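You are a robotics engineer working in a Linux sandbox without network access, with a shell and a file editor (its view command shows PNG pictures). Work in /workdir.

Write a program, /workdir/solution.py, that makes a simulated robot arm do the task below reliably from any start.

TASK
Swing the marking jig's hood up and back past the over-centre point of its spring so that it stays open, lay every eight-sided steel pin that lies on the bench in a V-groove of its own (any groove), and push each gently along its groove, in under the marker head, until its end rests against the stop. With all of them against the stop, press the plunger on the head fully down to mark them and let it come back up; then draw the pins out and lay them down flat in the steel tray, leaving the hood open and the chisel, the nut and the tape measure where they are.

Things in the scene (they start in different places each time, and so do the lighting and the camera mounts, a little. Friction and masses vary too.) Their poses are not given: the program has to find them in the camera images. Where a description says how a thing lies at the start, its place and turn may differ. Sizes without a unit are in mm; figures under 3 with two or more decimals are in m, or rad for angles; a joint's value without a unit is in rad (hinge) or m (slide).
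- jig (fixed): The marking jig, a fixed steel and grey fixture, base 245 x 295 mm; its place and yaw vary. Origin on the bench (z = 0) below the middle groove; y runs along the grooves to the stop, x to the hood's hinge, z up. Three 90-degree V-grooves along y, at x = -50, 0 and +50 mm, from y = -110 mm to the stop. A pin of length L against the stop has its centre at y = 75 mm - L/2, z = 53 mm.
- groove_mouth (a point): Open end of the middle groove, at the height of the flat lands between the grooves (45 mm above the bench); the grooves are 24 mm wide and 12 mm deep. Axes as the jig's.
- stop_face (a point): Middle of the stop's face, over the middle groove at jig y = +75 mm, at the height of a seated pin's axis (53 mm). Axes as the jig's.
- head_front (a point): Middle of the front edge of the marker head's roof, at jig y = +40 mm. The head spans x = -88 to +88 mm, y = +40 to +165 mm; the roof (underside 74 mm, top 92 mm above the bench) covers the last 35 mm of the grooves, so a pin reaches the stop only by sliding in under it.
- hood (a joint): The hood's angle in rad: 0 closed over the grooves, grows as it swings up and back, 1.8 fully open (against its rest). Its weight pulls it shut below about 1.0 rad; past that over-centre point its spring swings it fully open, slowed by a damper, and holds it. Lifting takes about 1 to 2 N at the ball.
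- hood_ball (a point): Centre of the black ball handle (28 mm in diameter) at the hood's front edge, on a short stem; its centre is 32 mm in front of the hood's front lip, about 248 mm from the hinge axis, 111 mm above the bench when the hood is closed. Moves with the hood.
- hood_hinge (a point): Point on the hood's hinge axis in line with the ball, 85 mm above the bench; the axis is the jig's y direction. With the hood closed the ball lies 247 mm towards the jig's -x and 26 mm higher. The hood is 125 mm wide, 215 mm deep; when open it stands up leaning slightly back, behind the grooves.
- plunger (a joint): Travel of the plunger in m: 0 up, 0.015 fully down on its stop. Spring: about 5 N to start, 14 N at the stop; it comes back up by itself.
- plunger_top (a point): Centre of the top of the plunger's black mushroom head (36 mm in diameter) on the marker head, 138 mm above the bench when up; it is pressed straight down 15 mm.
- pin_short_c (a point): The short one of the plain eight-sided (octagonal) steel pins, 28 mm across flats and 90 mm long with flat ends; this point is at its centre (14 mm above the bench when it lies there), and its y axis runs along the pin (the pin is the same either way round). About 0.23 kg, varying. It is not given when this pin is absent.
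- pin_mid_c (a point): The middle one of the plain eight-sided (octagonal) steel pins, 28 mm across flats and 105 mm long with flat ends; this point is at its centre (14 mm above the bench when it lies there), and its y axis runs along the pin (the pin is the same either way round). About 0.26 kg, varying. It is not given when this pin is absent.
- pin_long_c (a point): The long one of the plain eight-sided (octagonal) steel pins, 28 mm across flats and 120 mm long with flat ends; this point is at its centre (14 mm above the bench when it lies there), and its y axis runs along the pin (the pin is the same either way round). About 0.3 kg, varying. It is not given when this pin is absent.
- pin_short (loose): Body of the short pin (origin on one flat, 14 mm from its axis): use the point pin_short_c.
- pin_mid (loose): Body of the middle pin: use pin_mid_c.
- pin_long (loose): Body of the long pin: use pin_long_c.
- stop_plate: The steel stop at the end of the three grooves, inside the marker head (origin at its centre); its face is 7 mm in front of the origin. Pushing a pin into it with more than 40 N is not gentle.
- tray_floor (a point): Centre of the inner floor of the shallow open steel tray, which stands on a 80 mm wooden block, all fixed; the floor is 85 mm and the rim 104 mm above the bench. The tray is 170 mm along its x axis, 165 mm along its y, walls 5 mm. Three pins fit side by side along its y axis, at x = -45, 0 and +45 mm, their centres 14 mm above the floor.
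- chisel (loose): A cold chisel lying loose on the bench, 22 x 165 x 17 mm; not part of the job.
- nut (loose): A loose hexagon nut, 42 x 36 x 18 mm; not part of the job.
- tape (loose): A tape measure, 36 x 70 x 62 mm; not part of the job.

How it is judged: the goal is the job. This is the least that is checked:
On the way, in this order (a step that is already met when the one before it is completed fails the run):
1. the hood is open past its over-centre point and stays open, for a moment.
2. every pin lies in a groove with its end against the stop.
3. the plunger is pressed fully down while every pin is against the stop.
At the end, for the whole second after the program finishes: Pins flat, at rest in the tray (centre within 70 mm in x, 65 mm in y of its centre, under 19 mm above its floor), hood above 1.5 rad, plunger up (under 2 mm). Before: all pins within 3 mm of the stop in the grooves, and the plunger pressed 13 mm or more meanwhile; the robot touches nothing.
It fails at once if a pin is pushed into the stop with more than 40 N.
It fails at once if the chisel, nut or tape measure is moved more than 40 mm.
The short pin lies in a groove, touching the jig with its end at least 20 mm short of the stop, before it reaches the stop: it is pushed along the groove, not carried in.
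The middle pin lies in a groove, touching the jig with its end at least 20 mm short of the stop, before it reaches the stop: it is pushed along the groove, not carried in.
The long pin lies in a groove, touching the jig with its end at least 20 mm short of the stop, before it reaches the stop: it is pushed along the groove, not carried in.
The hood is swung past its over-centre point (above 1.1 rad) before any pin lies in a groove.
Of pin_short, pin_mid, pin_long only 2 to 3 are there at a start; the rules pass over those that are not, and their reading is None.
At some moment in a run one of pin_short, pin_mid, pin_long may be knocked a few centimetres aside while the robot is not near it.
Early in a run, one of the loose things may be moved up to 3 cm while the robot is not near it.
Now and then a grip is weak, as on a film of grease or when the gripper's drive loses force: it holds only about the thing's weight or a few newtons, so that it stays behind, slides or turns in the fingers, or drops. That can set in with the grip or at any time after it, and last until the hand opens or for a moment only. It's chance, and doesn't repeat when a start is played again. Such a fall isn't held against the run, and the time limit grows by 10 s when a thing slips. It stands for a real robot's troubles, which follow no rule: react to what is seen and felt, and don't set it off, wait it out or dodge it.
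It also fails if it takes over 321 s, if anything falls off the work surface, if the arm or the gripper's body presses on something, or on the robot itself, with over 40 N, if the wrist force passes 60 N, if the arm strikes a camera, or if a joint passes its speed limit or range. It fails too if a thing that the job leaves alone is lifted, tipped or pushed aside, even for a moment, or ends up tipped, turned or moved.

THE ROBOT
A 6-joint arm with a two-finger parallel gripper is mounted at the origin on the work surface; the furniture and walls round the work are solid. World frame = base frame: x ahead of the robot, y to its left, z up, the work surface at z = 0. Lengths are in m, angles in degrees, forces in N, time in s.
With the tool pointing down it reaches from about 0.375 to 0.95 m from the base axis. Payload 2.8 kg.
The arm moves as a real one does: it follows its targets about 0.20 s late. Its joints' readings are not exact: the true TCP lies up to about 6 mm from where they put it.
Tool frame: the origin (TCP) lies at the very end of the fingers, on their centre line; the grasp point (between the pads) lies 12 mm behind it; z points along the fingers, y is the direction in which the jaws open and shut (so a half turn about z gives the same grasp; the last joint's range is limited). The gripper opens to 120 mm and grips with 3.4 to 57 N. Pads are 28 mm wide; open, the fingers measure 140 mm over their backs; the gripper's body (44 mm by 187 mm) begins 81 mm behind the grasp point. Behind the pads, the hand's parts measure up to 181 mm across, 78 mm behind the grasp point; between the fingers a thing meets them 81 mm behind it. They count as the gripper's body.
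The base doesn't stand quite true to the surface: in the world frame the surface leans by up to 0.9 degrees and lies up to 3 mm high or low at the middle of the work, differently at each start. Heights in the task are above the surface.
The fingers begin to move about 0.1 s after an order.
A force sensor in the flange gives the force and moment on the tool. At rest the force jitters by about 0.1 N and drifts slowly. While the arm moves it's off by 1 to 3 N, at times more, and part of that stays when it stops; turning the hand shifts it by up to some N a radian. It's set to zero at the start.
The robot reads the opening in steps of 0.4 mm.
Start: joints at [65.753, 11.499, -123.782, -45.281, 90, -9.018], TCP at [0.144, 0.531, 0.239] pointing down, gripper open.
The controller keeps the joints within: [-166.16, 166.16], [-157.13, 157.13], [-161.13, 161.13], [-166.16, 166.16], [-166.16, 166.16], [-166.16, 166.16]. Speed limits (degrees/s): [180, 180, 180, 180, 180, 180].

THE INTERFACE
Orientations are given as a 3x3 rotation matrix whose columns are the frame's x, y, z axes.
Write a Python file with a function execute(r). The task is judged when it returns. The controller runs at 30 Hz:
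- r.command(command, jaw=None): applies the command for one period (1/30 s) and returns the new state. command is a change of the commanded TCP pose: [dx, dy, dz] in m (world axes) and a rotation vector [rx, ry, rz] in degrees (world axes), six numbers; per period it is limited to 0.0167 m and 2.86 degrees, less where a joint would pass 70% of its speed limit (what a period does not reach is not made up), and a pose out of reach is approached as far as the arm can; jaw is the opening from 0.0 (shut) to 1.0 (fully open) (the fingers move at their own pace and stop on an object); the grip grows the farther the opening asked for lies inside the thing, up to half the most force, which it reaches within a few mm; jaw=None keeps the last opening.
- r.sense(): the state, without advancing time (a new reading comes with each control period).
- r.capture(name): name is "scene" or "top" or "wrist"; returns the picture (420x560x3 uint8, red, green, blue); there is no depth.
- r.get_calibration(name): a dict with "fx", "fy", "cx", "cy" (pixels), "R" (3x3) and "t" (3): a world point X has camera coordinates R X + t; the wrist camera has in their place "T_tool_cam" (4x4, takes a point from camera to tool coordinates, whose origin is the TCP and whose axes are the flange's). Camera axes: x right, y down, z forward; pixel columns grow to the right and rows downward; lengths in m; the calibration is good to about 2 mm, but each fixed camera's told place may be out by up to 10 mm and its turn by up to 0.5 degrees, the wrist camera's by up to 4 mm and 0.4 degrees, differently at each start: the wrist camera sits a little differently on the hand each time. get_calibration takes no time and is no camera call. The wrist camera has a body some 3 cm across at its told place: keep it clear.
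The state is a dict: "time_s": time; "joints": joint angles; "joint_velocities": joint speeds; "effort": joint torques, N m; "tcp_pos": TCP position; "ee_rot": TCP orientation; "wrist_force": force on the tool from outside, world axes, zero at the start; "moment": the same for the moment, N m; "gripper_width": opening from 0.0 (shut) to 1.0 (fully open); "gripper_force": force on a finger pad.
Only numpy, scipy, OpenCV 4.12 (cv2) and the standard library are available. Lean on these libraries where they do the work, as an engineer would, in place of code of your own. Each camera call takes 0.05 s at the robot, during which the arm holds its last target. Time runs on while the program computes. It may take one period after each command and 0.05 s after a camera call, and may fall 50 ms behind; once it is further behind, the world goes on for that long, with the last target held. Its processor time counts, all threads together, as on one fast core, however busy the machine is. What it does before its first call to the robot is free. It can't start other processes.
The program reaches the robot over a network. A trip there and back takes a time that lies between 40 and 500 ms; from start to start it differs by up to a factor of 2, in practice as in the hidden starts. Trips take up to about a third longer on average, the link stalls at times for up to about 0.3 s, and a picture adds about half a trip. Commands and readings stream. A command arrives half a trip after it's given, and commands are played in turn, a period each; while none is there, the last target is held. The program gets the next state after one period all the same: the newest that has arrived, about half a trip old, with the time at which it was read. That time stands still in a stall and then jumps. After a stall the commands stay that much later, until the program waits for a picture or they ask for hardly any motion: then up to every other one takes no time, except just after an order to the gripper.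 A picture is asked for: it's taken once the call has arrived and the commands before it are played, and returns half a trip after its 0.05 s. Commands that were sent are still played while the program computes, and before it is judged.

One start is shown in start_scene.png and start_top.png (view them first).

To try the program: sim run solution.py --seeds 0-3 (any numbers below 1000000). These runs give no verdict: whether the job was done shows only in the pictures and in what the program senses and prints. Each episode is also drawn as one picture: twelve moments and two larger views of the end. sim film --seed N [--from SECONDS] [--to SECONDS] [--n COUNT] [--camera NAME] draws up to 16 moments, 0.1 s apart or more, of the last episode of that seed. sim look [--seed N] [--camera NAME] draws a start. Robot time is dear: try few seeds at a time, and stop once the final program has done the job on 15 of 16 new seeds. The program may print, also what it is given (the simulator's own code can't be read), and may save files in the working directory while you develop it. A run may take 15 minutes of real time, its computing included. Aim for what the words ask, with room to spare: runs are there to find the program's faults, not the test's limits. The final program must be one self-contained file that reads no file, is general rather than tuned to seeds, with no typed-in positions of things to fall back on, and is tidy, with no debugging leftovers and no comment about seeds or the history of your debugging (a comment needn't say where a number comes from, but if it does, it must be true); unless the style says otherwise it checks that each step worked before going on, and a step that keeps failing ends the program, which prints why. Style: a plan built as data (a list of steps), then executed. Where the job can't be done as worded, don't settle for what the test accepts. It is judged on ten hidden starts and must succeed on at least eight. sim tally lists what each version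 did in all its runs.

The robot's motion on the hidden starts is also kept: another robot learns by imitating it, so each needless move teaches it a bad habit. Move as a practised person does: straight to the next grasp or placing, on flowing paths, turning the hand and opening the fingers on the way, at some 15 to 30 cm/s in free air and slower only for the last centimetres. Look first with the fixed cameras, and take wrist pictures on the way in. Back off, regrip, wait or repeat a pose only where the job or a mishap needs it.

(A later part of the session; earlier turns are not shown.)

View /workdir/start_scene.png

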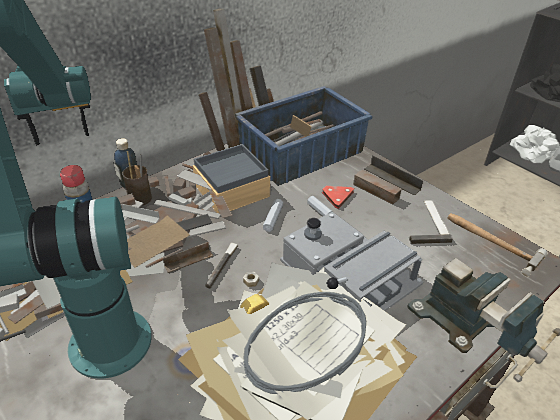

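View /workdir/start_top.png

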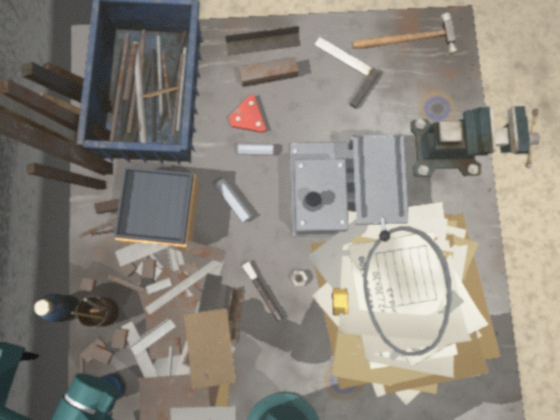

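```bash
cd /workdir/dev; python3 - <<'E'
s=open('p1_vision.py').read()
def rep(a,b):
    global s
    assert a in s,a
    s=s.replace(a,b)
rep("for level in (0.03, 0.04, 0.052, 0.066, 0.082):","for level in np.geomspace(0.018, 0.085, 10):")
rep("""TRAY = Edges([rectangle(-85, 85, -82.5, 82.5, 104), rectangle(-80, 80, -77.5, 77.5, 104),
              rectangle(-80, 80, -77.5, 77.5, 85)], 8 * MM)
""","""TRAY_SOLIDS = [mm((-91, -89, 0), (91, 89, 80)), mm((-85, -82.5, 75), (85, 82.5, 85)),
               mm((-85, -82.5, 75), (-80, 82.5, 104)), mm((80, -82.5, 75), (85, 82.5, 104)),
               mm((-85, -82.5, 75), (85, -77.5, 104)), mm((-85, 77.5, 75), (85, 82.5, 104))]
TRAY = Edges([rectangle(-85, 85, -82.5, 82.5, 104), rectangle(-80, 80, -77.5, 77.5, 104),
              rectangle(-80, 80, -77.5, 77.5, 85), rectangle(-85, 85, -82.5, 82.5, 80)], 8 * MM, TRAY_SOLIDS)
""")
rep("""SHUT_HOOD_BOX = mm((-76, -102.5, 78), (139, 22.5, 94))
OPEN_HOOD_BOX = mm((131, -106, 0), (200, 26, 300))
""","""HINGE_BOX = mm((130, -108, 0), (150, 28, 94))
HOOD_BOXES = mm((-76, -103, 86), (139, 23, 99)), mm((-77, -103, 76), (-71, 23, 94)), mm((-122, -54, 94), (-76, -26, 125))
BEHIND_HINGE = mm((139, -106, 85), (200, 26, 300))
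""")
rep("(HEAD_BOX, BLOCK_BOX, SHUT_HOOD_BOX))","(HEAD_BOX, BLOCK_BOX, mm((-76, -103, 78), (139, 23, 94))))")
rep("(HEAD_BOX, BLOCK_BOX, OPEN_HOOD_BOX))","(HEAD_BOX, BLOCK_BOX, HINGE_BOX, BEHIND_HINGE))")
rep("from collections import deque, namedtuple\nfrom dataclasses import dataclass, field","from collections import Counter, namedtuple\nfrom dataclasses import dataclass")
rep("from scipy.spatial.transform import Rotation, Slerp","from scipy.spatial.transform import Rotation")
a=s.index('def find_pins(')
s=s[:a]+'''def axis_gap(T, length, point):
    """Distance of a point from the axis of a pin."""
    x, y, z = local(T, point)
    return np.linalg.norm([max(abs(x) - length / 2, 0), y, z])


def find_pins(views, centre, radius, lengths, possible, count=4, tilt=0.5):
    """Sightings of separate pins lying near centre, best first; possible(pose) rules places out."""
    rough = []
    for view in views:
        for T in list(filter(possible, sweep(view, centre, radius)))[:count]:
            ray = local(T, view.eye)
            shifts = nudges(span(27, 3), pitch=(0,) if tilt < 5 else span(24, 8))
            guesses = np.concatenate([T @ pose(ray / ray[2] * dz) @ shifts for dz in mm(-6, -3, 0, 3, 6)])
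            for length in lengths:
                scores = pin_score(views, length, guesses, 3.0)
                rough.append(Sighting(scores.max(), guesses[scores.argmax()], length))
    fine = []
    for _, T, length in sorted(rough, key=lambda sighting: -sighting.score)[:count + 2]:
        T = fit(views, PIN_EDGES[length], T, (4, 4, 3, 0.3, tilt, 3), (3, 1.5))
        fine.append(Sighting(pin_score(views, length, T[None], 2.0)[0], T, length))
    separate = []
    for sighting in sorted(fine, key=lambda sighting: -sighting.score):
        if possible(sighting.pose) and all(axis_gap(s.pose, s.length, sighting.pose[:3, 3]) > 0.024 for s in separate):
            separate.append(sighting)
    return separate
'''
rep("def sweep(view, centre, radius, count):","def sweep(view, centre, radius):")
rep("[:count]]\n    return [pose(lines","[:40]]\n    return [pose(lines")
rep("class Plan:","class Map:"); s=s.replace("Plan(top","Map(top").replace("plan = Map","area = Map").replace("plan.of(","area.of(").replace("plan.cell","area.cell").replace("plan.CORNER","area.CORNER")
open('p1_vision.py','w').write(s)
E
cat > p2_task.py <<'E'


# ---------------------------------------------------------------- the arm

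RATE = 30
FULL_OPENING = 120 * MM
FREE_SPEED, TURN_SPEED = 0.26, 65
FACE_DOWN = pose(rotation=np.diag([1.0, -1.0, -1.0]))
START = pose((0.144, 0.531, 0.239), turn("z", 65.753 + 9.018)) @ FACE_DOWN

Waypoint = namedtuple("Waypoint", "pose speed opening", defaults=(FREE_SPEED, None))


def hand_at(frame, position, yaw=0, pitch=0):
    """The hand pointing down at a place in a frame, its camera on the side that yaw names."""
    return frame @ pose(position, turn("z", yaw)) @ FACE_DOWN @ pose(rotation=turn("y", pitch))


def shifted(T, offset):
    return pose(offset) @ T


def between(a, b, shares):
    """Poses on the straight way from a to b."""
    shares = np.atleast_1d(shares)[:, None]
    swing = Rotation.from_matrix(b[:3, :3] @ a[:3, :3].T).as_rotvec()
    T = np.tile(np.eye(4), (len(shares), 1, 1))
    T[:, :3, :3] = Rotation.from_rotvec(shares * swing).as_matrix() @ a[:3, :3]
    T[:, :3, 3] = a[:3, 3] + shares * (b[:3, 3] - a[:3, 3])
    return T


def distance(a, b):
    return np.linalg.norm(a[:3, 3] - b[:3, 3])


def angle(a, b):
    return np.degrees(Rotation.from_matrix(b[:3, :3] @ a[:3, :3].T).magnitude())


def wrist_joint(T):
    """Roughly the last joint's angle with the hand pointing down at T."""
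    x, y = T[:2, 3]
    base = np.degrees(np.arctan2(y, x) - np.arcsin(0.087 / np.hypot(x, y)))
    return (base - heading(T) + 180) % 360 - 180


class Arm:
    """Smooth moves, moves by feel, and pictures."""

    def __init__(self, robot):
        self.robot, self.target, self.state = robot, START, robot.sense()
        self.lens = robot.get_calibration("wrist")
        self.mount = calibrate_wrist(robot.capture("wrist"), self.lens, self.opening)

    @property
    def hand(self):
        return pose(self.state["tcp_pos"], self.state["ee_rot"])

    @property
    def opening(self):
        return self.state["gripper_width"] * FULL_OPENING

    @property
    def force(self):
        return np.array(self.state["wrist_force"])

    def send(self, T, opening=None):
        swing = Rotation.from_matrix(T[:3, :3] @ self.target[:3, :3].T).as_rotvec(degrees=True)
        jaw = None if opening is None else opening / FULL_OPENING
        self.state = self.robot.command(np.r_[T[:3, 3] - self.target[:3, 3], swing], jaw)
        self.target = T

    def wait(self, seconds, until=lambda: False):
        for _ in range(round(seconds * RATE)):
            if until():
                return True
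            self.send(self.target)
        return until()

    def settle(self, tolerance=2 * MM):
        """Waits for the arm to catch up. If it fell short of its target, goes on from where it is."""
        if not self.wait(1.5, lambda: distance(self.hand, self.target) < tolerance
                         and np.abs(self.state["joint_velocities"]).max() < tolerance / MM):
            if distance(self.hand, self.target) > 4 * MM:
                self.target = self.hand

    def set_opening(self, opening, until, seconds=1.2):
        self.send(self.target, opening)
        return self.wait(seconds, until)

    def follow(self, waypoints, holding=False, force_limit=15, blend=0.45):
        """Runs through waypoints without stopping; stops at a bump, or if the held thing is lost."""
        poses, orders, width = [self.target[None]], {}, int(blend * RATE) | 1
        for T, speed, opening in waypoints:
            last, so_far = poses[-1][-1], sum(map(len, poses))
            if opening is not None:
                orders[0 if so_far == 1 else so_far + width // 2] = opening
            n = int(max(distance(last, T) / speed, angle(last, T) / TURN_SPEED) * RATE) + 1
            poses.append(between(last, T, np.arange(1, n + 1) / n))
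        poses = np.pad(np.concatenate(poses), ((width // 2,) * 2, (0, 0), (0, 0)), "edge")
        window = np.hanning(width + 2)[1:-1]
        poses = ndimage.convolve1d(poses, window / window.sum(), axis=0, mode="nearest")
        poses[:, :3, :3] = Rotation.from_matrix(poses[:, :3, :3]).as_matrix()
        before = self.force
        for i, T in enumerate(poses[1:]):
            self.send(T, orders.get(i))
            if holding:
                self.check_hold()
            if np.linalg.norm(self.force - before) > force_limit:
                self.give_way(self.force - before)
                raise Mishap("the hand met something on its way")

    def check_hold(self):
        if self.opening < 25 * MM:
            raise Mishap("it slipped from the fingers")

    def give_way(self, force):
        """Takes the target back at once to a little short of where the hand is."""
        back = shifted(self.hand, 2 * MM * force / np.linalg.norm(force))
        n = int(max(distance(self.target, back) / 0.012, angle(self.target, back) / 2)) + 1
        for T in between(self.target, back, np.arange(1, n + 1) / n):
            self.send(T)

    def feel(self, direction, speed, reach, threshold, zero):
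        """Creeps on until the force against the motion passes threshold; gives the TCP there, or None."""
        start, stale = self.target, 0
        while distance(self.target, start) < reach:
            stamp = self.state["time_s"]
            self.send(shifted(self.target, direction * speed / RATE * (stale < 2)))
            stale = stale + 1 if self.state["time_s"] == stamp else 0
            if (zero - self.force) @ direction > threshold:
                contact = self.hand[:3, 3]
                self.send(shifted(self.target, direction * min((contact - self.target[:3, 3]) @ direction, 0)))
                return contact
        return None

    def look(self):
        """A wrist picture, taken at rest, with the hand itself masked out."""
        self.settle()
        image = self.robot.capture("wrist")
        self.state = self.robot.sense()
        view = View(image, self.lens, self.hand @ self.mount)
        for box in hand_boxes(self.opening):
            view.cover(apply(self.hand, box_corners(box)))
        return view

    def look_from_above(self):
        lens = self.robot.get_calibration("top")
        return View(self.robot.capture("top"), lens, np.linalg.inv(pose(lens["t"], lens["R"])))


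# ---------------------------------------------------------------- what is known of the scene

GRIP, NARROW = mm(23, 38)  # openings: a firm grip on a pin; room round a pin between its neighbours
TIP_BELOW_AXIS = 4 * MM
PAD_HALF_WIDTH = 14 * MM
CLEARLY_SEEN, PARTLY_SEEN = 0.5, 0.26


@dataclass(eq=False)
class Pin:
    pose: np.ndarray
    length: float = PIN_LENGTHS[1]
    known: str = "roughly"  # or "exactly", "covered" (partly seen under the scrap), "held", "lost"
    measured: bool = False  # whether the length is certain
    real: bool = True  # False for a partly seen one until it has been gripped
    grip: np.ndarray = None  # its pose in the tool frame while it is held

    @property
    def box(self):
        return np.outer((-1, 1), (self.length / 2, PIN_RADIUS, PIN_RADIUS))


def surface_points(box, spacing):
    axes = [np.linspace(a, b, int(np.ceil((b - a) / spacing)) + 1) for a, b in np.transpose(box)]
    points = np.array(list(product(*axes)))
    return points[box_distance(box, points) > -1e-6]


def hand_points(opening):
    """Points on the fingers, the gripper's body and the camera, in the tool frame."""
    fingers = hand_boxes(opening)[:2]
    body, camera = mm((-22, -94, -160), (22, 94, -90)), mm((58, -45, -182), (98, -5, -142))
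    return np.vstack([surface_points(box, 0.015) for box in fingers] + [surface_points(box, 0.024) for box in (body, camera)])


class Scene:
    """The poses of the jig, the tray and the pins, and room for the hand among them."""

    def __init__(self, top):
        (self.jig, jig_match), (self.tray, tray_match) = find_jig(top), find_tray(top)
        if min(jig_match, tray_match) < 0.5:
            raise Mishap("the top camera does not show the jig and the tray")
        self.hood = 0.0
        self.pins = [Pin(T) for T in find_plain_pins(top, self.on_free_bench)]
        self.pins.sort(key=lambda pin: distance(pin.pose, self.jig))

    def on_free_bench(self, point):
        return (box_distance(PIN_AREA, point) < 0 and box_distance(BASE_BOX, local(self.jig, point)) > 0.008
                and box_distance(TRAY_BOX, local(self.tray, point)) > 0.008)

    def at_height(self, point, height):
        """The place at a height above the bench, over or under point."""
        return point + UP * (height - local(self.jig, point)[2])

    def solids(self, pins=()):
        hood = hood_pose(self.jig, self.hood)
        return ([(self.jig, box) for box in (BASE_BOX, BLOCK_BOX, HEAD_BOX, PLUNGER_BOX, HINGE_BOX)]
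                + [(hood, box) for box in HOOD_BOXES] + [(self.tray, box) for box in TRAY_SOLIDS]
                + [(pin.pose, pin.box) for pin in pins if pin.known not in ("held", "lost")])

    def room(self, poses, points, pins=()):
        """For each pose, the least distance between the points it carries and the solids."""
        world = points @ poses[:, :3, :3].transpose(0, 2, 1) + poses[:, None, :3, 3]
        low, high = world.min((0, 1)) - 0.03, world.max((0, 1)) + 0.03
        least = np.full(len(poses), 0.03)
        for T, box in self.solids(pins):
            corners = apply(T, box_corners(box))
            if (corners.max(0) > low).all() and (corners.min(0) < high).all():
                least = np.minimum(least, box_distance(box, local(T, world)).min(1))
        return least

    def raised(self, T, opening, margin=0.015):
        """T, lifted as far as it takes for the hand to have room."""
        poses = nudges(z=range(0, 150, 5)) @ T
        return poses[np.argmax(np.minimum(self.room(poses, hand_points(opening)), margin))]

    def route(self, start, goal, opening, held=None):
        """Waypoints on the shortest of a few simple ways from start to goal that leave room."""
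        points = hand_points(opening)
        if held:
            points = np.vstack([points, apply(held.grip, surface_points(held.box, 0.03))])
        ways = [[goal]]
        for shares, height, aside in product(product((0, 0.15, 0.3, 0.5), (0.55, 0.7, 0.85, 1)),
                                             (0.13, 0.17, 0.22, 0.3), (0, 0.05)):
            vias = between(start, goal, shares)
            for T in vias:
                T[2, 3] = max(T[2, 3], self.at_height(T[:3, 3], height)[2])
            ways.append([*(shifted(T, -aside * self.jig[:3, 0]) for T in vias), goal])
        ways.sort(key=lambda way: sum(map(distance, [start, *way], way)))
        margin = min(0.02, self.room(np.array([start, goal]), points).min() - 0.002)
        for way in ways:
            legs = [between(a, b, np.linspace(0, 1, int(distance(a, b) / 0.02 + angle(a, b) / 15) + 2))
                    for a, b in zip([start, *way], way)]
            if all(self.room(leg, points).min() >= margin for leg in legs):
                return [Waypoint(T) for T in way]
        raise Mishap("there is no clear way for the hand")

    def others(self, pin):
        return [other for other in self.pins if other is not pin]

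    def vacant(self, pin):
        """A test of whether pin could lie at a pose: not inside a solid, nor where another pin is."""
        solids = self.solids(self.others(pin))
        return lambda T: all(box_distance(box, local(frame, T[:3, 3])) > 0.005 for frame, box in solids)

    def groove_of(self, pin):
        """The x of the groove in which the pin lies, or None."""
        x, y, z = local(self.jig, pin.pose[:3, 3])
        groove = GROOVES[abs(GROOVES - x).argmin()]
        aligned = abs(pin.pose[:3, 0] @ self.jig[:3, 1]) > 0.99
        return groove if aligned and abs(groove - x) < 0.006 and abs(z - SEATED_Z) < 0.01 and abs(y) < 0.11 else None

    def in_tray(self, pin):
        x, y, z = local(self.tray, pin.pose[:3, 3])
        return max(abs(x), abs(y)) < 0.062 and abs(z - TRAY_FLOOR_Z - PIN_RADIUS) < 0.005 and abs(pin.pose[2, 0]) < 0.06

    def plan_grasp(self, pin, hand, view=None):
        """The hand's pose and opening for gripping pin: near its middle, with room for the fingers."""
        groove_facing = heading(self.jig) - 90
        turns = [T for T in pin.pose @ nudges(yaw=(0, 180)) if abs(wrist_joint(T)) < 155]
        facing = min(turns, key=lambda T: abs(wrist_joint(T) - wrist_joint(hand))
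                     + 1.5 * abs((heading(T) - groove_facing + 180) % 360 - 180))
        best = np.inf, None, None
        openings = mm(64, 52, 42) if pin.known == "covered" else mm(42, 35) if view else [NARROW]
        shifts, leans = np.array(list(product(span(pin.length / MM / 2 - 16, 1 if not view else 3), (0, -7, 7, -14, 14)))).T
        shifts -= shifts[abs(shifts).argmin()]
        for opening in openings:
            poses = np.array([facing @ pose((shift * MM, 0, 0), turn("x", lean))
                              @ pose((0, 0, -TIP_BELOW_AXIS * (1 - abs(lean) / 20))) @ FACE_DOWN
                              for shift, lean in zip(shifts, leans)])
            points = hand_points(opening)
            tips = points[:, 2] > -0.005
            room = np.minimum(self.room(poses, points[~tips], self.others(pin)),
                              self.room(poses, points[tips], self.others(pin)) + 3 * MM)
            cost = abs(shifts) + abs(leans) + 0.7 * (openings[0] - opening) / MM + 8 * np.maximum(7 - room / MM, 0)
            if view:
                cost += 60 * np.maximum(clutter(view, poses, opening) - 0.15, 0) * (pin.known != "covered")
            cost[room < 0] = np.inf
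            if cost.min() < best[0]:
                best = cost.min(), poses[cost.argmin()], opening
        return best[1:]


def clutter(view, poses, opening):
    """For each pose, the share of the ground under the fingers that is not the colour of the bench."""
    half = opening / MM / 2
    spots = mm(*product(span(16, 4), np.outer((-1, 1), half + np.arange(1, 15, 3)).ravel(), [-4]))
    pixel = view.pixel(view.project(spots @ poses[:, :3, :3].transpose(0, 2, 1) + poses[:, None, :3, 3]))
    return ((abs(view.blueness.take(pixel)) > 0.035) * view.clear.take(pixel)).mean(1)


# ---------------------------------------------------------------- the steps

class Job:
    """The steps of the job. Each raises Mishap if it did not have its effect."""

    def __init__(self, robot):
        self.arm = Arm(robot)
        self.scene = Scene(self.arm.look_from_above())
        self.departure = []  # waypoints that take the hand clear of where it is; the next move begins with them

    def travel(self, goal, opening=None, held=None, then=()):
        """Leaves the last place, crosses to goal and runs on through the waypoints in then."""
        start = self.departure[-1].pose if self.departure else self.arm.target
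        way = self.scene.route(start, goal, max(opening or 0, self.arm.opening), held)
        way[0] = way[0]._replace(opening=opening)
        waypoints, self.departure = [*self.departure, *way, *then], []
        self.arm.follow(waypoints, holding=held is not None)

    def leave_upwards(self, height, first=()):
        start = first[-1].pose if first else self.arm.target
        top = max(self.scene.at_height(start[:3, 3], height)[2], start[2, 3] + 0.005)
        self.departure = [*first, Waypoint(shifted(start, UP * (top - start[2, 3])), 0.18)]

    def recover(self):
        """After a mishap: lets go of nothing that is still held, and plans to leave upwards."""
        arm = self.arm
        arm.wait(0.4)
        for pin in self.scene.pins:
            if pin.known == "held":
                pin.pose = arm.hand @ pin.grip
                if arm.opening < 25 * MM or arm.opening > 33 * MM:
                    pin.known = "lost"
        if not any(pin.known == "held" for pin in self.scene.pins) and 20 * MM < arm.opening < NARROW - MM:
            arm.set_opening(NARROW, lambda: arm.opening > NARROW - 3 * MM)
        self.leave_upwards(0.15)

    # ---- the hood

    def hood_angle(self, view):
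        angles = np.arange(0, HOOD_OPEN + 0.05, 0.02)
        matches = view.match(HOOD, np.array([hood_pose(self.scene.jig, a) for a in angles]), 5)
        return angles[matches.argmax()]

    def survey_jig(self):
        """Refines the jig on the way to the ball, and with it all that the top camera found."""
        scene = self.scene
        self.travel(hand_at(scene.jig, mm(-70, 0, 200)), 52 * MM)
        guesses = scene.jig @ nudges(span(24, 3), span(24, 3), (-8, -3, 2))
        jig, match = align(self.arm.look(), SHUT_JIG, guesses, (5, 5, 5, 0.5, 0.5, 1.5))
        if match < 0.5:
            raise Mishap("the wrist camera does not show the jig")
        correction = jig @ np.linalg.inv(scene.jig)
        scene.jig, scene.tray = jig, correction @ scene.tray
        for pin in scene.pins:
            pin.pose = correction @ pin.pose

    def open_hood(self):
        """Grips the ball, swings it along its arc past the over-centre point and lets the spring take over."""
        arm, scene = self.arm, self.scene
        if self.departure:
            arm.wait(1.0)
            scene.hood = self.hood_angle(arm.look())
            if scene.hood > 1.5:
                return
        scene.hood = 0.0
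        arc = [hand_at(scene.jig, local(scene.jig, apply(hood_pose(scene.jig, a), BALL)) - mm(0, 0, 12))
               for a in np.linspace(0, 1.25, 15)]
        self.travel(shifted(arc[0], 0.05 * UP), 52 * MM, then=[Waypoint(arc[0], 0.1)])
        arm.settle(3 * MM)
        self.close_fingers()
        arm.follow([Waypoint(T, 0.17) for T in arc[1:]], holding=True, force_limit=35)
        arm.settle(5 * MM)
        arm.set_opening(60 * MM, lambda: arm.opening > 55 * MM)
        arm.wait(0.2)
        scene.hood = HOOD_OPEN
        if self.hood_angle(arm.look()) < 1.35:
            raise Mishap("the hood did not swing open")

    # ---- finding pins

    def look_under_scrap(self, pin=None):
        """Sightings from two low, slanting views of the corner of the bench that the scrap overhangs."""
        scene, views = self.scene, []
        spot = scene.at_height(PIN_AREA[0] + mm(65, 305, 0), PIN_RADIUS)
        for yaw in (-40, -12):
            view_pose = hand_at(pose(spot, turn("z", yaw)), mm(102, -25, 92), pitch=-50)
            self.travel(scene.raised(view_pose, 0.08), 0.08)
            views.append(self.arm.look())
        vacant = scene.vacant(pin)
        return views, find_pins(views, spot + mm(30, -15, 0), 0.115, PIN_LENGTHS,
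                                lambda T: scene.on_free_bench(T[:3, 3]) and vacant(T), count=5)

    def find_covered_pins(self):
        """Adds the pins that the top camera could not see. They are taken first, while the view is fresh."""
        scene = self.scene
        self.low_views, sightings = self.look_under_scrap()
        for score, T, length in sightings[:3 - len(scene.pins)]:
            if score > PARTLY_SEEN or len(scene.pins) < 2:
                scene.pins.insert(0, Pin(T, length, "covered", real=False))
        if len(scene.pins) < 2:
            raise Mishap("fewer than two pins can be seen")

    def lengths_for(self, pin):
        if pin.measured:
            return [pin.length]
        return [length for length in PIN_LENGTHS if not any(p.measured and p.length == length for p in self.scene.others(pin))]

    def search(self, pin):
        """Looks for a pin that has fallen or been moved: round its last place first, then everywhere."""
        scene = self.scene
        places = [pin.pose[:3, 3], apply(scene.jig, mm(0, 270, 0)), apply(scene.jig, mm(0, 20, 0)), scene.tray[:3, 3],
                  apply(scene.jig, mm(-120, 170, 0))]
        for place in places if pin.real else []:
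            yaw = np.clip(heading(self.arm.target) - heading(scene.jig), -110, 20)
            x, y, _ = local(scene.jig, place)
            self.travel(scene.raised(hand_at(scene.jig, (x, y, 0.2), yaw) @ pose(mm(-30, 25, 0)), 0.11), 0.11)
            view, vacant, sightings = self.arm.look(), scene.vacant(pin), []
            for height in mm(16, 28, 56, 80, 102, 116):
                sightings += find_pins([view], scene.at_height(place, height), 0.15, self.lengths_for(pin),
                                       lambda T: vacant(T) and self.supported(T, pin), count=2, tilt=10)
            best = max(sightings, default=None, key=lambda sighting: sighting.score)
            if best and best.score > CLEARLY_SEEN:
                pin.pose, pin.length, pin.known = best.pose, best.length, "roughly"
                return
        self.low_views, sightings = self.look_under_scrap(pin)
        if sightings and sightings[0].score > (PARTLY_SEEN if pin.real else CLEARLY_SEEN):
            pin.pose, pin.known = sightings[0].pose, "covered"
        else:
            if not pin.real and len(scene.pins) > 2:
                scene.pins.remove(pin)
            raise Mishap("the pin cannot be found")

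    def supported(self, T, pin):
        """Whether a pin at this pose would be resting on something."""
        scene = self.scene
        axis = np.outer(np.linspace(-0.5, 0.5, 9), (pin.length, 0, 0))
        lowest = local(scene.jig, apply(T, axis))[:, 2].min()
        return min(lowest, scene.room(T[None], axis, scene.others(pin))[0]) < PIN_RADIUS + 0.009

    def refine(self, pin):
        """Looks at a pin from above it, just before the grasp: it may have been knocked."""
        scene = self.scene
        grasp, _ = scene.plan_grasp(pin, self.arm.target)
        yaw = heading(pin.pose if grasp is None else grasp)
        above = hand_at(pose(pin.pose[:3, 3], turn("z", yaw)), mm(-25, 0, 105))
        self.travel(scene.raised(above, 0.052, 0.01), 52 * MM)
        view, vacant = self.arm.look(), scene.vacant(pin)
        centre = pin.pose[:3, 3]
        fallen = local(scene.jig, centre)[2] > 0.025 or abs(pin.pose[2, 0]) > 0.05
        for radius in (0.02, 0.1):
            sightings = find_pins([view], centre, radius, self.lengths_for(pin), vacant, 2, 10 if fallen else 0.5)
            if sightings and sightings[0].score > CLEARLY_SEEN + 0.1 * (pin.known == "covered"):
                _, pin.pose, pin.length = sightings[0]
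                pin.known = "exactly"
                return view
        if pin.known == "covered":
            sightings = find_pins([*self.low_views, view], centre, 0.02, self.lengths_for(pin), vacant, 3)
            if sightings:
                _, pin.pose, pin.length = sightings[0]
            return view
        pin.known = "lost"
        raise Mishap("the pin is not where it was")

    # ---- handling pins

    def close_fingers(self):
        arm = self.arm
        arm.set_opening(GRIP, lambda: arm.state["gripper_force"] > 15 or arm.opening < 25 * MM, 0.9)
        if not 25 * MM < arm.opening < 33 * MM:
            raise Mishap("the fingers did not close on it")

    def take(self, index):
        """Grips a pin wherever it lies; one that is under the marker head is to be drawn out first."""
        arm, scene, pin = self.arm, self.scene, self.scene.pins[index]
        if pin.known == "held":
            return
        if pin.known == "lost":
            self.search(pin)
        view = None if pin.known == "exactly" else self.refine(pin)
        in_groove = scene.groove_of(pin) is not None
        grasp, opening = scene.plan_grasp(pin, arm.target, None if in_groove else view)
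        pin.known = "lost"
        if grasp is None:
            raise Mishap("there is no room for the fingers beside the pin")
        descent = [Waypoint(shifted(grasp, 0.025 * UP), 0.15, opening), Waypoint(grasp, 0.06)]
        self.travel(scene.raised(shifted(grasp, 0.06 * UP), opening, 0.005), opening, then=descent)
        arm.settle()
        self.close_fingers()
        along = np.sign(pin.pose[:3, 0] @ grasp[:3, 0]) * local(grasp, pin.pose[:3, 3])[0]
        pin.grip = pose((local(grasp, pin.pose[:3, 3])[0], 0, -TIP_BELOW_AXIS)) @ FACE_DOWN
        pin.known, pin.real = "held", True
        under_roof = local(scene.jig, pin.pose[:3, 3])[1] + pin.length / 2 - ROOF_Y + 0.012
        draw = [Waypoint(shifted(grasp, scene.jig[:3, :3] @ (0, -under_roof, 0.0015)), 0.08)]
        self.leave_upwards(max(0.09, local(scene.jig, grasp[:3, 3])[2] + 0.06), draw if in_groove and under_roof > 0 else [])

    def look_at_held(self, pin):
        """A picture with the pin in hand: updates how it sits in the fingers, and masks it out."""
        view = self.arm.look()
        self.arm.check_hold()
        hand, edges = self.arm.hand, PIN_EDGES[pin.length]
        pads = pose((0, 0, -TIP_BELOW_AXIS)) @ FACE_DOWN
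        offset = np.linalg.inv(pads) @ pin.grip
        slid = nudges(span(24, 1.5), z=span(4, 2)) @ offset
        turned = (nudges(z=span(8, 2), pitch=span(90, 3))[:, None] @ nudges(span(15, 3)) @ offset).reshape(-1, 4, 4)
        best = 0, pin.grip
        for guesses, tilt in ((slid, 2), (turned, 4)):
            T, match = align(view, edges, hand @ pads @ guesses, (3, 0.5, 2, 1, tilt, 0.3))
            if match > best[0] + 0.1:
                best = match, np.linalg.inv(hand) @ T
            if match > 0.6:
                break
        if best[0] > 0.35:
            pin.grip = best[1]
        view.cover(apply(hand @ pin.grip, box_corners(pin.box)))
        return view

    def lay(self, pin, place, floor, opening):
        """Lowers the held pin to place by feel and lets go; floor is the level the fingertips could touch."""
        arm, up = self.arm, self.scene.jig[:3, 2]
        tilt = np.degrees(np.arcsin(pin.grip[2, 0]))
        pitch = np.clip(tilt, -35, 35) if abs(tilt) > 3 else 0
        goal = place @ FACE_DOWN @ pose(rotation=turn("y", pitch)) @ pose(-pin.grip[:3, 3] * (1, 0, 1))
        tips = local(place, apply(goal, mm((-14, 0, 0), (14, 0, 0))))[:, 2].min()
        goal = shifted(goal, up * max(floor - tips, 0))
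        hanging = abs(np.sin(np.radians(tilt - pitch))) * pin.length / 2
        zero = arm.force
        arm.follow([Waypoint(shifted(goal, up * (0.035 + hanging)), 0.17),
                    Waypoint(shifted(goal, up * (0.003 + hanging)), 0.07),
                    Waypoint(shifted(goal, up * 0.003), 0.025)], holding=True)
        contact = arm.feel(-up, 4 * MM, 0.011, 4.5, zero)
        arm.check_hold()
        arm.set_opening(opening, lambda: arm.opening > opening - 2 * MM)
        pin.pose, pin.known = place, "exactly"
        if contact is None or (contact - goal[:3, 3]) @ up > 0.0045:
            pin.known = "lost"
            raise Mishap("the pin did not come to rest where it should")

    def in_groove(self, index, y):
        """A pin's pose in its groove, with its centre at y and its axis pointing away from the stop."""
        return self.scene.jig @ pose((GROOVES[index], y, SEATED_Z), turn("z", -90))

    def lay_in_groove(self, index):
        """Lays the pin well in front of the head: its tail goes where even the longest pin is clear of the roof."""
        scene, pin = self.scene, self.scene.pins[index]
        y = ROOF_Y - 0.012 - PIN_LENGTHS[-1] + pin.length / 2
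        self.travel(hand_at(scene.jig, (GROOVES[index], y, 0.135), -90), held=pin)
        view = self.look_at_held(pin)
        for other in scene.pins[:index]:
            view.cover(apply(other.pose, box_corners(other.box)))
        jig, match = align(view, OPEN_JIG, scene.jig @ nudges(span(3, 1.5), span(3, 1.5)), (2, 2, 2, 0.2, 0.2, 0.3))
        if match > 0.3:
            for other in scene.pins[:index]:
                other.pose = jig @ np.linalg.inv(scene.jig) @ other.pose
            scene.jig = jig
        self.lay(pin, self.in_groove(index, y), LAND_Z - SEATED_Z, NARROW)

    def push_to_stop(self, index):
        """Pushes on the pin's tail with the shut fingers until the stop is felt, which also measures the pin."""
        arm, scene, pin = self.arm, self.scene, self.scene.pins[index]

        def behind(tail_y):
            return hand_at(scene.jig, (GROOVES[index], tail_y - PAD_HALF_WIDTH, LAND_Z + 0.005), -90)

        lengths = self.lengths_for(pin)
        pin.known = "lost"
        arm.follow([Waypoint(behind(local(scene.jig, pin.pose[:3, 3])[1] - pin.length / 2 - 0.008), 0.12)], blend=0.35)
        arm.settle(4 * MM)
        if not arm.set_opening(0, lambda: arm.opening < 12 * MM):
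            raise Mishap("the pin is not lying where it was laid")
        zero = arm.force
        arm.follow([Waypoint(behind(STOP_Y - max(lengths) - 0.005), 0.05)], force_limit=10, blend=0.35)
        contact = arm.feel(scene.jig[:3, 1], 10 * MM, max(lengths) - min(lengths) + 0.02, 7, zero)
        self.leave_upwards(0.11, [Waypoint(shifted(arm.target, scene.jig[:3, :3] @ mm(0, -7, 3)), 0.05)])
        if contact is None:
            raise Mishap("no stop was felt")
        felt = STOP_Y - local(scene.jig, contact)[1] - PAD_HALF_WIDTH
        length = min(lengths, key=lambda length: abs(length - felt))
        if abs(length - felt) > 0.006:
            raise Mishap("the pin stopped short of the stop")
        pin.pose, pin.length = self.in_groove(index, STOP_Y - length / 2), length
        pin.known, pin.measured = "exactly", True

    def mark(self):
        """Presses the plunger until its stop is felt, then lets it rise with the fingertips."""
        arm, jig = self.arm, self.scene.jig
        down, top = -jig[:3, 2], hand_at(jig, PLUNGER, -90)
        self.travel(shifted(top, -0.025 * down), 0, then=[Waypoint(shifted(top, -0.004 * down), 0.06)])
        arm.settle(3 * MM)
        touch = arm.feel(down, 10 * MM, 0.014, 3.5, arm.force)
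        if touch is None:
            raise Mishap("the plunger was not felt")
        depth = min((touch - top[:3, 3]) @ down, 0.003)
        arm.follow([Waypoint(shifted(top, (depth + PLUNGER_TRAVEL - 0.0025) * down), 0.025)], force_limit=20, blend=0.25)
        arm.wait(0.2)
        bottom = arm.feel(down, 2.5 * MM, 0.009, 7, arm.force)
        arm.wait(0.25)
        self.departure = [Waypoint(shifted(top, -0.003 * down), 0.04), Waypoint(shifted(top, -0.022 * down), 0.12)]
        if bottom is None or (bottom - touch) @ down < PLUNGER_TRAVEL - 0.002:
            raise Mishap("the plunger did not go fully down")

    def lay_in_tray(self, index):
        """Lays the pin in the first free place: side by side, the outer ones first."""
        scene, pin = self.scene, self.scene.pins[index]
        yaw = min((-180, -90, 0, 90), key=lambda a: abs(heading(scene.tray) + a - heading(scene.jig) + 90))
        opening = 34 * MM
        offsets = mm(46, -46, 0) if len(scene.pins) > 2 else mm(30, -30, 46, -46, 0)
        places = pose(rotation=turn("z", yaw)) @ nudges(y=offsets / MM, z=[(TRAY_FLOOR_Z + PIN_RADIUS) / MM])
        footprint = surface_points(np.outer((-1, 1), (pin.length / 2, opening / 2 + 0.011, 0.001)), 0.01)
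        room = scene.room(scene.tray @ places, footprint, scene.others(pin))
        place = places[np.argmax(np.minimum(room, 0.002))]
        if room.max() < 0:
            raise Mishap("there is no free place in the tray")
        self.travel(shifted(scene.tray @ place @ FACE_DOWN @ pose(-pin.grip[:3, 3] * (1, 0, 1)), 0.065 * UP), held=pin)
        view = self.look_at_held(pin)
        if index == 0:
            tray, match = align(view, TRAY, scene.tray @ nudges(span(12, 2), span(12, 2), span(4, 2)), (4, 4, 3, 0.3, 0.3, 1))
            if match < 0.4:
                raise Mishap("the wrist camera does not show the tray")
            scene.tray = tray
        self.lay(pin, scene.tray @ place, -PIN_RADIUS, opening)
        self.leave_upwards(0.145)

    def inspect(self):
        """A last look, with the hand lifted clear: every pin flat in the tray, the hood still open."""
        arm, scene = self.arm, self.scene
        self.travel(shifted(self.departure[-1].pose, 0.05 * UP), 0.11)
        view = arm.look()
        for pin in scene.pins:
            pin.pose, match = align(view, PIN_EDGES[pin.length], pin.pose @ nudges(span(8, 2), span(4, 2)), (3, 2, 2, 0.3, 2, 2))
            if match < 0.3 or not scene.in_tray(pin):
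                print("A pin cannot be confirmed to lie flat in the tray.")
        if self.hood_angle(arm.look_from_above()) < 1.5:
            print("The hood cannot be confirmed to stand open.")


# ---------------------------------------------------------------- the plan

# pin: which pin the step is for (it is passed over if there are not that many);
# back: how many steps to go back after a mishap.
Step = namedtuple("Step", "action pin back", defaults=(None, 0))
ATTEMPTS = 5


def build_plan(pins_in_sight):
    plan = [Step(Job.survey_jig), Step(Job.open_hood)]
    if pins_in_sight < 3:
        plan.append(Step(Job.find_covered_pins))
    for pin in range(3):
        plan += [Step(Job.take, pin), Step(Job.lay_in_groove, pin, 1), Step(Job.push_to_stop, pin, 2)]
    plan.append(Step(Job.mark))
    for pin in range(3):
        plan += [Step(Job.take, pin), Step(Job.lay_in_tray, pin, 1)]
    return plan + [Step(Job.inspect)]


def execute(r):
    try:
        job = Job(r)
    except Mishap as mishap:
        print(f"Stopped before moving: {mishap}.")
        return
    plan, failures, at = build_plan(len(job.scene.pins)), Counter(), 0
    while at < len(plan):
        action, pin, back = plan[at]
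        try:
            if pin is None:
                action(job)
            elif pin < len(job.scene.pins):
                action(job, pin)
            at += 1
        except Mishap as mishap:
            failures[at] += 1
            print(f"{action.__name__}{'' if pin is None else f' (pin {pin + 1})'}: {mishap}.")
            if failures[at] == ATTEMPTS:
                print(f"Stopped: this step failed {ATTEMPTS} times.")
                return
            job.recover()
            at -= back
    print(f"Done: {len(job.scene.pins)} pins marked and laid in the tray.")
E
cat > p3_debug.py <<'E'


# ======== debug harness
import pickle, time, os, traceback
np.set_printoptions(precision=1,suppress=True,linewidth=200)
LOG={'states':[],'pics':[],'ev':[]}; NOW=[0]
def desc(T): return np.r_[T[:3,3]*1e3,Rotation.from_matrix(T[:3,:3]).as_euler('xyz',degrees=True)]
def say(*a): print('%6.1f'%NOW[0],*a)
class Rec:
    def __init__(s,r): s.r=r; s.cpu=time.process_time()
    def command(s,c,j=None):
        st=s.r.command(c,j); NOW[0]=st['time_s']; LOG['states'].append((np.array(c),j,st)); return st
    def sense(s): return s.r.sense()
    def get_calibration(s,n): return s.r.get_calibration(n)
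    def capture(s,n):
        im=s.r.capture(n); LOG['pics'].append((n,im,dict(s.r.get_calibration(n)),s.r.sense())); return im
def wrap(owner,name,after):
    f=getattr(owner,name) if not isinstance(owner,dict) else owner[name]
    def g(*a,**k):
        t=time.process_time(); r=f(*a,**k); after(r,time.process_time()-t,*a); return r
    g.__name__=name
    if isinstance(owner,dict): owner[name]=g
    else: setattr(owner,name,g)
G=globals()
def ename(e):
    for k in ('SHUT_JIG','OPEN_JIG','TRAY'):
        if e is G[k]: return k
    return 'pin' if isinstance(e,PinEdges) else 'hand'
def a_align(r,t,view,edges,*a):
    LOG['ev'].append((len(LOG['pics'])-1,view.camera,ename(edges),getattr(edges,'length',0),r[0]))
    if VERBOSE or ename(edges)!='hand': say('  align',ename(edges),desc(r[0]),'%.2f'%r[1],'cpu %.2f'%t)
def a_find(r,t,views,*a):
    if r: LOG['ev'].append((len(LOG['pics'])-1,views[-1].camera,'pin',r[0].length,r[0].pose))
    if r or VERBOSE: say('  pins',len(views),'; '.join('%.2f %s %d'%(s.score,desc(s.pose),s.length*1e3) for s in r[:2]),'cpu %.2f'%t)
VERBOSE=False
wrap(G,'align',a_align); wrap(G,'find_pins',a_find)
JOB=[]
def a_feel(r,t,arm,d,*a):
    sc=JOB[0].scene
    say('  feel',None if r is None else (local(sc.jig,r)*1e3 if local(sc.jig,r)[1]<.25 else ('tray',local(sc.tray,r)*1e3)),arm.force)
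wrap(Arm,'feel',a_feel)
wrap(Job,'look_at_held',lambda r,t,j,p:say('  grip',desc(p.grip@FACE_DOWN)))
wrap(Job,'hood_angle',lambda r,t,*a:say('  hood',round(r,2)))
wrap(Job,'__init__',lambda r,t,j,*a:(JOB.append(j),say('init',len(j.scene.pins),'cpu %.2f'%t)))
wrap(Scene,'route',lambda r,t,*a:say('  route',len(r),'cpu %.2f'%t) if t>.08 else 0)
wrap(Scene,'plan_grasp',lambda r,t,s,p,*a:say('  grasp',None if r[0] is None else (desc(np.linalg.inv(p.pose)@r[0]@FACE_DOWN).round(0),r[1]),'cpu %.2f'%t))
for n in 'survey_jig open_hood find_covered_pins take lay_in_groove push_to_stop mark lay_in_tray inspect search'.split():
    wrap(Job,n,lambda r,t,j,*a,n=n:say(n,'done',a if n!='search' else ''))
_execute=execute
def execute(r):
    name='run_%d'%(time.time()*1000); print(name)
    try: _execute(Rec(r))
    except Exception: traceback.print_exc(); print(traceback.format_exc())
    finally: pickle.dump(LOG,open('/workdir/data/%s.pkl'%name,'wb'))
E
cat > go.sh <<'E'
#!/bin/bash
cd /workdir; cat dev/p1_vision.py dev/p2_task.py > solution.py; cat solution.py dev/p3_debug.py $2 > dev/dbg.py
sim run dev/dbg.py --seeds $1 > dev/last.log 2>&1
python3 - <<'P'
import re,os
t=open('/workdir/dev/last.log').read()
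for b in re.split(r'(?m)^(?=seed \d+:)',t):
    m=re.match(r'seed (\d+):',b); f=re.search(r'run_\d+',b)
    if m: open('/workdir/data/r%s.log'%m[1],'w').write(b)
    if m and f and os.path.exists('/workdir/data/%s.pkl'%f[0]): os.rename('/workdir/data/%s.pkl'%f[0],'/workdir/data/r%s.pkl'%m[1])
P
E
chmod +x go.sh; OMP_NUM_THREADS=1 python3 t_top.py; ./go.sh 8; cat last.log
```

```text
0 0.74 1 | 1 0.78 1 | 2 0.71 2 | 3 0.79 3 | 4 0.79 2 | 5 0.83 2 | 6 0.79 2 | 7 0.77 2 | 8 0.83 3 | 9 0.82 3 | 10 0.76 2 | 11 0.71 3 | 12 0.81 2 | 13 0.8 2 | 14 0.77 2 | 15 0.79 2 | 16 0.82 3 | 17 0.79 3 | 18 0.78 2 | 19 0.79 2 | 20 0.75 3 | 21 0.83 2 | 22 0.8 2 | 23 0.8 2 | 24 0.82 2 | 25 0.77 3 | 26 0.79 2 | 27 0.74 3 | 28 0.77 2 | 29 0.79 2 | 30 0.77 3 | 31 0.8 3 | 32 0.77 2 | 33 0.79 2 | 34 0.82 2 | 35 0.77 2 | 36 0.79 3 | 37 0.84 2 | 38 0.8 3 | 39 0.78 2 | 40 0.83 2 | 41 0.8 3 | 42 0.77 3 | 43 0.8 3 | 44 0.73 1 | 45 0.74 2 | 46 0.83 3 | 47 0.74 2 | 48 0.8 2 | 49 0.75 2 | 50 0.74 3 | 51 0.79 3 | 52 0.76 2 | 53 0.8 2 | 54 0.8 1 | 55 0.75 2 | seed 8: ran (96.73 s, 8.18 s of it while the program computed)
  peaks (forces smoothed over 0.04 s; joint_speed as a share of its limit): {'wrist_N': 37.14, 'joint_speed': 0.65}
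  printed:
    run_1799217508421
       0.0   align SHUT_JIG [ 568.4 -166.8   -0.    -0.    -0.     4.9] 0.77 cpu 0.29
       0.0   align TRAY [534.5 293.4   0.    0.   -0.   -2.1] 0.83 cpu 0.07
       0.0 init 3 cpu 1.26
       4.7   align SHUT_JIG [ 562.3 -162.7   -4.1   -0.2    0.3    5.1] 0.75 cpu 0.48
       4.7 survey_jig done ()
      12.8   hood 1.82
      12.8 open_hood done ()
      12.8   grasp (array([ 0.,  0., -4., -0.,  0., -0.]), np.float64(0.038)) cpu 0.15
      15.6   pins 1 0.81 [541.2  89.7  13.6  -0.1   0.    4.4] 120 cpu 0.27
      15.6   grasp (array([ 0., -0., -4.,  0.,  0., -0.]), np.float64(0.042)) cpu 0.13
      17.7 take done (0,)
      17.7   route 3 cpu 0.15
      20.5   align pin [ 565.8 -194.1  133.6   -0.     1.1  -84.9] 0.77 cpu 0.19
      20.5   grip [ 0.4 -0.1 -2.1  0.3 -1.3  0. ]
      20.5   align OPEN_JIG [ 562.  -161.1   -2.6   -0.2    0.2    4.8] 0.45 cpu 0.03
      23.2   feel [  0.2 -31.4  51.4] [4.7 7.9 2.3]
      23.5 lay_in_groove done (0,)
      27.5   feel [ -0.3 -59.   51.1] [ 4.4 -0.5 -1.9]
      27.5 push_to_stop done (0,)
      27.5   grasp (array([  0.,  -0.,  -4.,   0.,   0., 180.]), np.float64(0.038)) cpu 0.12
      27.5   route 3 cpu 0.10
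      30.4   pins 1 0.89 [429.3  82.   11.7   0.1  -0.2  74.1] 90 cpu 0.19
      30.4   grasp (array([  0.,  -0.,  -4.,   0.,   0., 180.]), np.float64(0.042)) cpu 0.04
      32.6 take done (1,)
      35.1   align pin [ 516.3 -210.9  138.3   -0.3   -0.3  -85.2] 0.84 cpu 0.16
      35.1   grip [-0.2  0.  -5.3 -0.1  0.1  0. ]
      35.1   align OPEN_JIG [ 562.4 -160.8   -1.9   -0.    -0.1    4.7] 0.57 cpu 0.03
      38.0   feel [-49.8 -47.   47.7] [2.3 7.4 4.8]
      38.3 lay_in_groove done (1,)
      44.1   feel [-50.1 -29.2  51. ] [ 4.1 -0.9 -1.3]
      44.1 push_to_stop done (1,)
      44.1   grasp (array([ -0.,   0.,  -4.,   0.,   0., 180.]), np.float64(0.038)) cpu 0.09
      44.1   route 3 cpu 0.11
      47.1   pins 1 0.84 [685.5 126.9   9.    0.1  -0.1  37.9] 105 cpu 0.20
      47.1   grasp (array([  0.,  -0.,  -4.,   0.,   0., 180.]), np.float64(0.042)) cpu 0.06
      49.3 take done (2,)
      49.3   route 3 cpu 0.22
      52.2   align pin [ 615.3 -195.9  138.2    0.4   -0.3  -85.3] 0.81 cpu 0.30
      52.2   grip [ 0.5 -0.  -4.4  0.4  0.4 -0. ]
      52.2   align OPEN_JIG [ 563.1 -162.6   -2.1   -0.    -0.2    4.7] 0.43 cpu 0.04
      55.3   feel [ 49.9 -39.2  47.6] [-0.7  8.5  3. ]
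      55.7 lay_in_groove done (2,)
      60.0   feel [ 49.8 -42.4  51. ] [ 4.7 -0.9 -1. ]
      60.0 push_to_stop done (2,)
      63.2   feel [-20.  125.  136.7] [0.2 7.8 4.8]
      66.0   feel [-19.9 124.9 121.8] [-9.9  9.5 19.6]
      66.3 mark done ()
      66.3   grasp (array([ 0.,  0., -4., -0.,  0.,  0.]), np.float64(0.038)) cpu 0.16
      66.3   route 3 cpu 0.09
    take (pin 1): the hand met something on its way.
    take (pin 1): the hand met something on its way.
      70.0   pins 1 0.28 [411.3 -97.2   7.8   0.3  13.1 129.9] 120 cpu 2.29
      70.0   pins 1 0.26 [ 447.5 -141.4   22.8    0.    -8.3  126.2] 120 cpu 0.45
      70.0   pins 1 0.30 [ 584.4 -173.    55.7   -0.2  -13.1   96.7] 120 cpu 0.46
      70.0   pins 1 0.43 [ 592.1 -200.5   77.     0.1    9.3   93.9] 120 cpu 0.45
      70.0   pins 1 0.21 [ 606.9 -186.2   92.7   -0.    -3.3   96.6] 120 cpu 0.46
      70.0   pins 1 0.15 [576.5 -31.  111.1   0.   -0.6   6.5] 120 cpu 0.43
      73.8   pins 1 -0.08 [548.2 184.   19.5  -0.  -10.2   6. ] 120 cpu 0.50
      73.8   pins 1 0.54 [527.1   7.3  29.2  -0.   -0.    5.5] 120 cpu 0.34
      73.8   pins 1 0.42 [532.8  10.4  45.4   0.   -3.6   5.5] 120; 0.32 [540.5 198.5  59.1   0.    1.5 177. ] 120 cpu 0.35
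      73.8   pins 1 0.57 [547.2  13.4  71.2  -0.1  -6.7   5.9] 120; 0.32 [539.6 190.   75.8   0.1   1.9 176.9] 120 cpu 0.37
      73.8   pins 1 0.45 [524.9 235.4 102.7   0.   -0.1 174.9] 120 cpu 0.39
      73.8   pins 1 0.61 [520.5 200.8 120.9   0.4   9.6   2.4] 120 cpu 0.49
      73.8 search done 
      73.8   grasp (array([-0., -0., -4.,  0.,  0., -0.]), np.float64(0.038)) cpu 0.18
      77.2   pins 1 0.27 [550.3 223.7 127.3   0.   -8.6   8.8] 120 cpu 1.57
      77.2   pins 1 0.56 [517.4 229.5 113.5  -0.   -2.9 177.8] 120 cpu 0.31
      77.2   grasp (array([  0.,  -0.,  -4.,   0.,   0., 180.]), np.float64(0.042)) cpu 0.08
    take (pin 1): the fingers did not close on it.
      81.8   pins 1 0.60 [547.4 228.  102.9   0.    3.  177.6] 120; 0.53 [553.3 276.6  94.3  -0.   -2.  177.7] 120 cpu 0.50
      81.8   pins 1 0.51 [553.2 353.9 113.5  -0.   -1.8 178.3] 120 cpu 0.66
      81.8 search done 
      81.8   grasp (array([ -0.,   0.,  -4.,   0.,   0., 180.]), np.float64(0.038)) cpu 0.18
      84.2   pins 1 0.54 [518.1 232.3 100.8   0.1 -24.   -0.2] 120 cpu 0.34
      84.2   grasp (array([ 0.,  0., -4.,  0.,  0.,  0.]), np.float64(0.042)) cpu 0.10
    take (pin 1): the fingers did not close on it.
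      89.2   pins 1 0.42 [431.4 374.1  10.2   0.2   7.   91.2] 120 cpu 2.47
      89.2   pins 1 0.67 [547.3 228.8 101.7  -0.   -3.2 177.6] 120; 0.43 [522.5 365.8  94.5  -0.   -0.2   2.3] 120 cpu 0.40
      89.2   pins 1 0.60 [523.2 230.1 107.6   0.  -16.2 176.9] 120 cpu 0.37
      89.2 search done 
      89.2   grasp (array([  0.,   0.,  -4.,   0.,   0., 180.]), np.float64(0.038)) cpu 0.09
      91.9   pins 1 0.52 [517.7 232.6  99.4  -0.  -23.7   0.2] 120 cpu 0.21
      91.9   grasp (array([ 3.,  0., -4.,  0.,  0.,  0.]), np.float64(0.042)) cpu 0.11
    take (pin 1): the fingers did not close on it.
    Stopped: this step failed 5 times.
seed 8 drawn, picture: /workdir/pics/film_77_8.png
1 run
```

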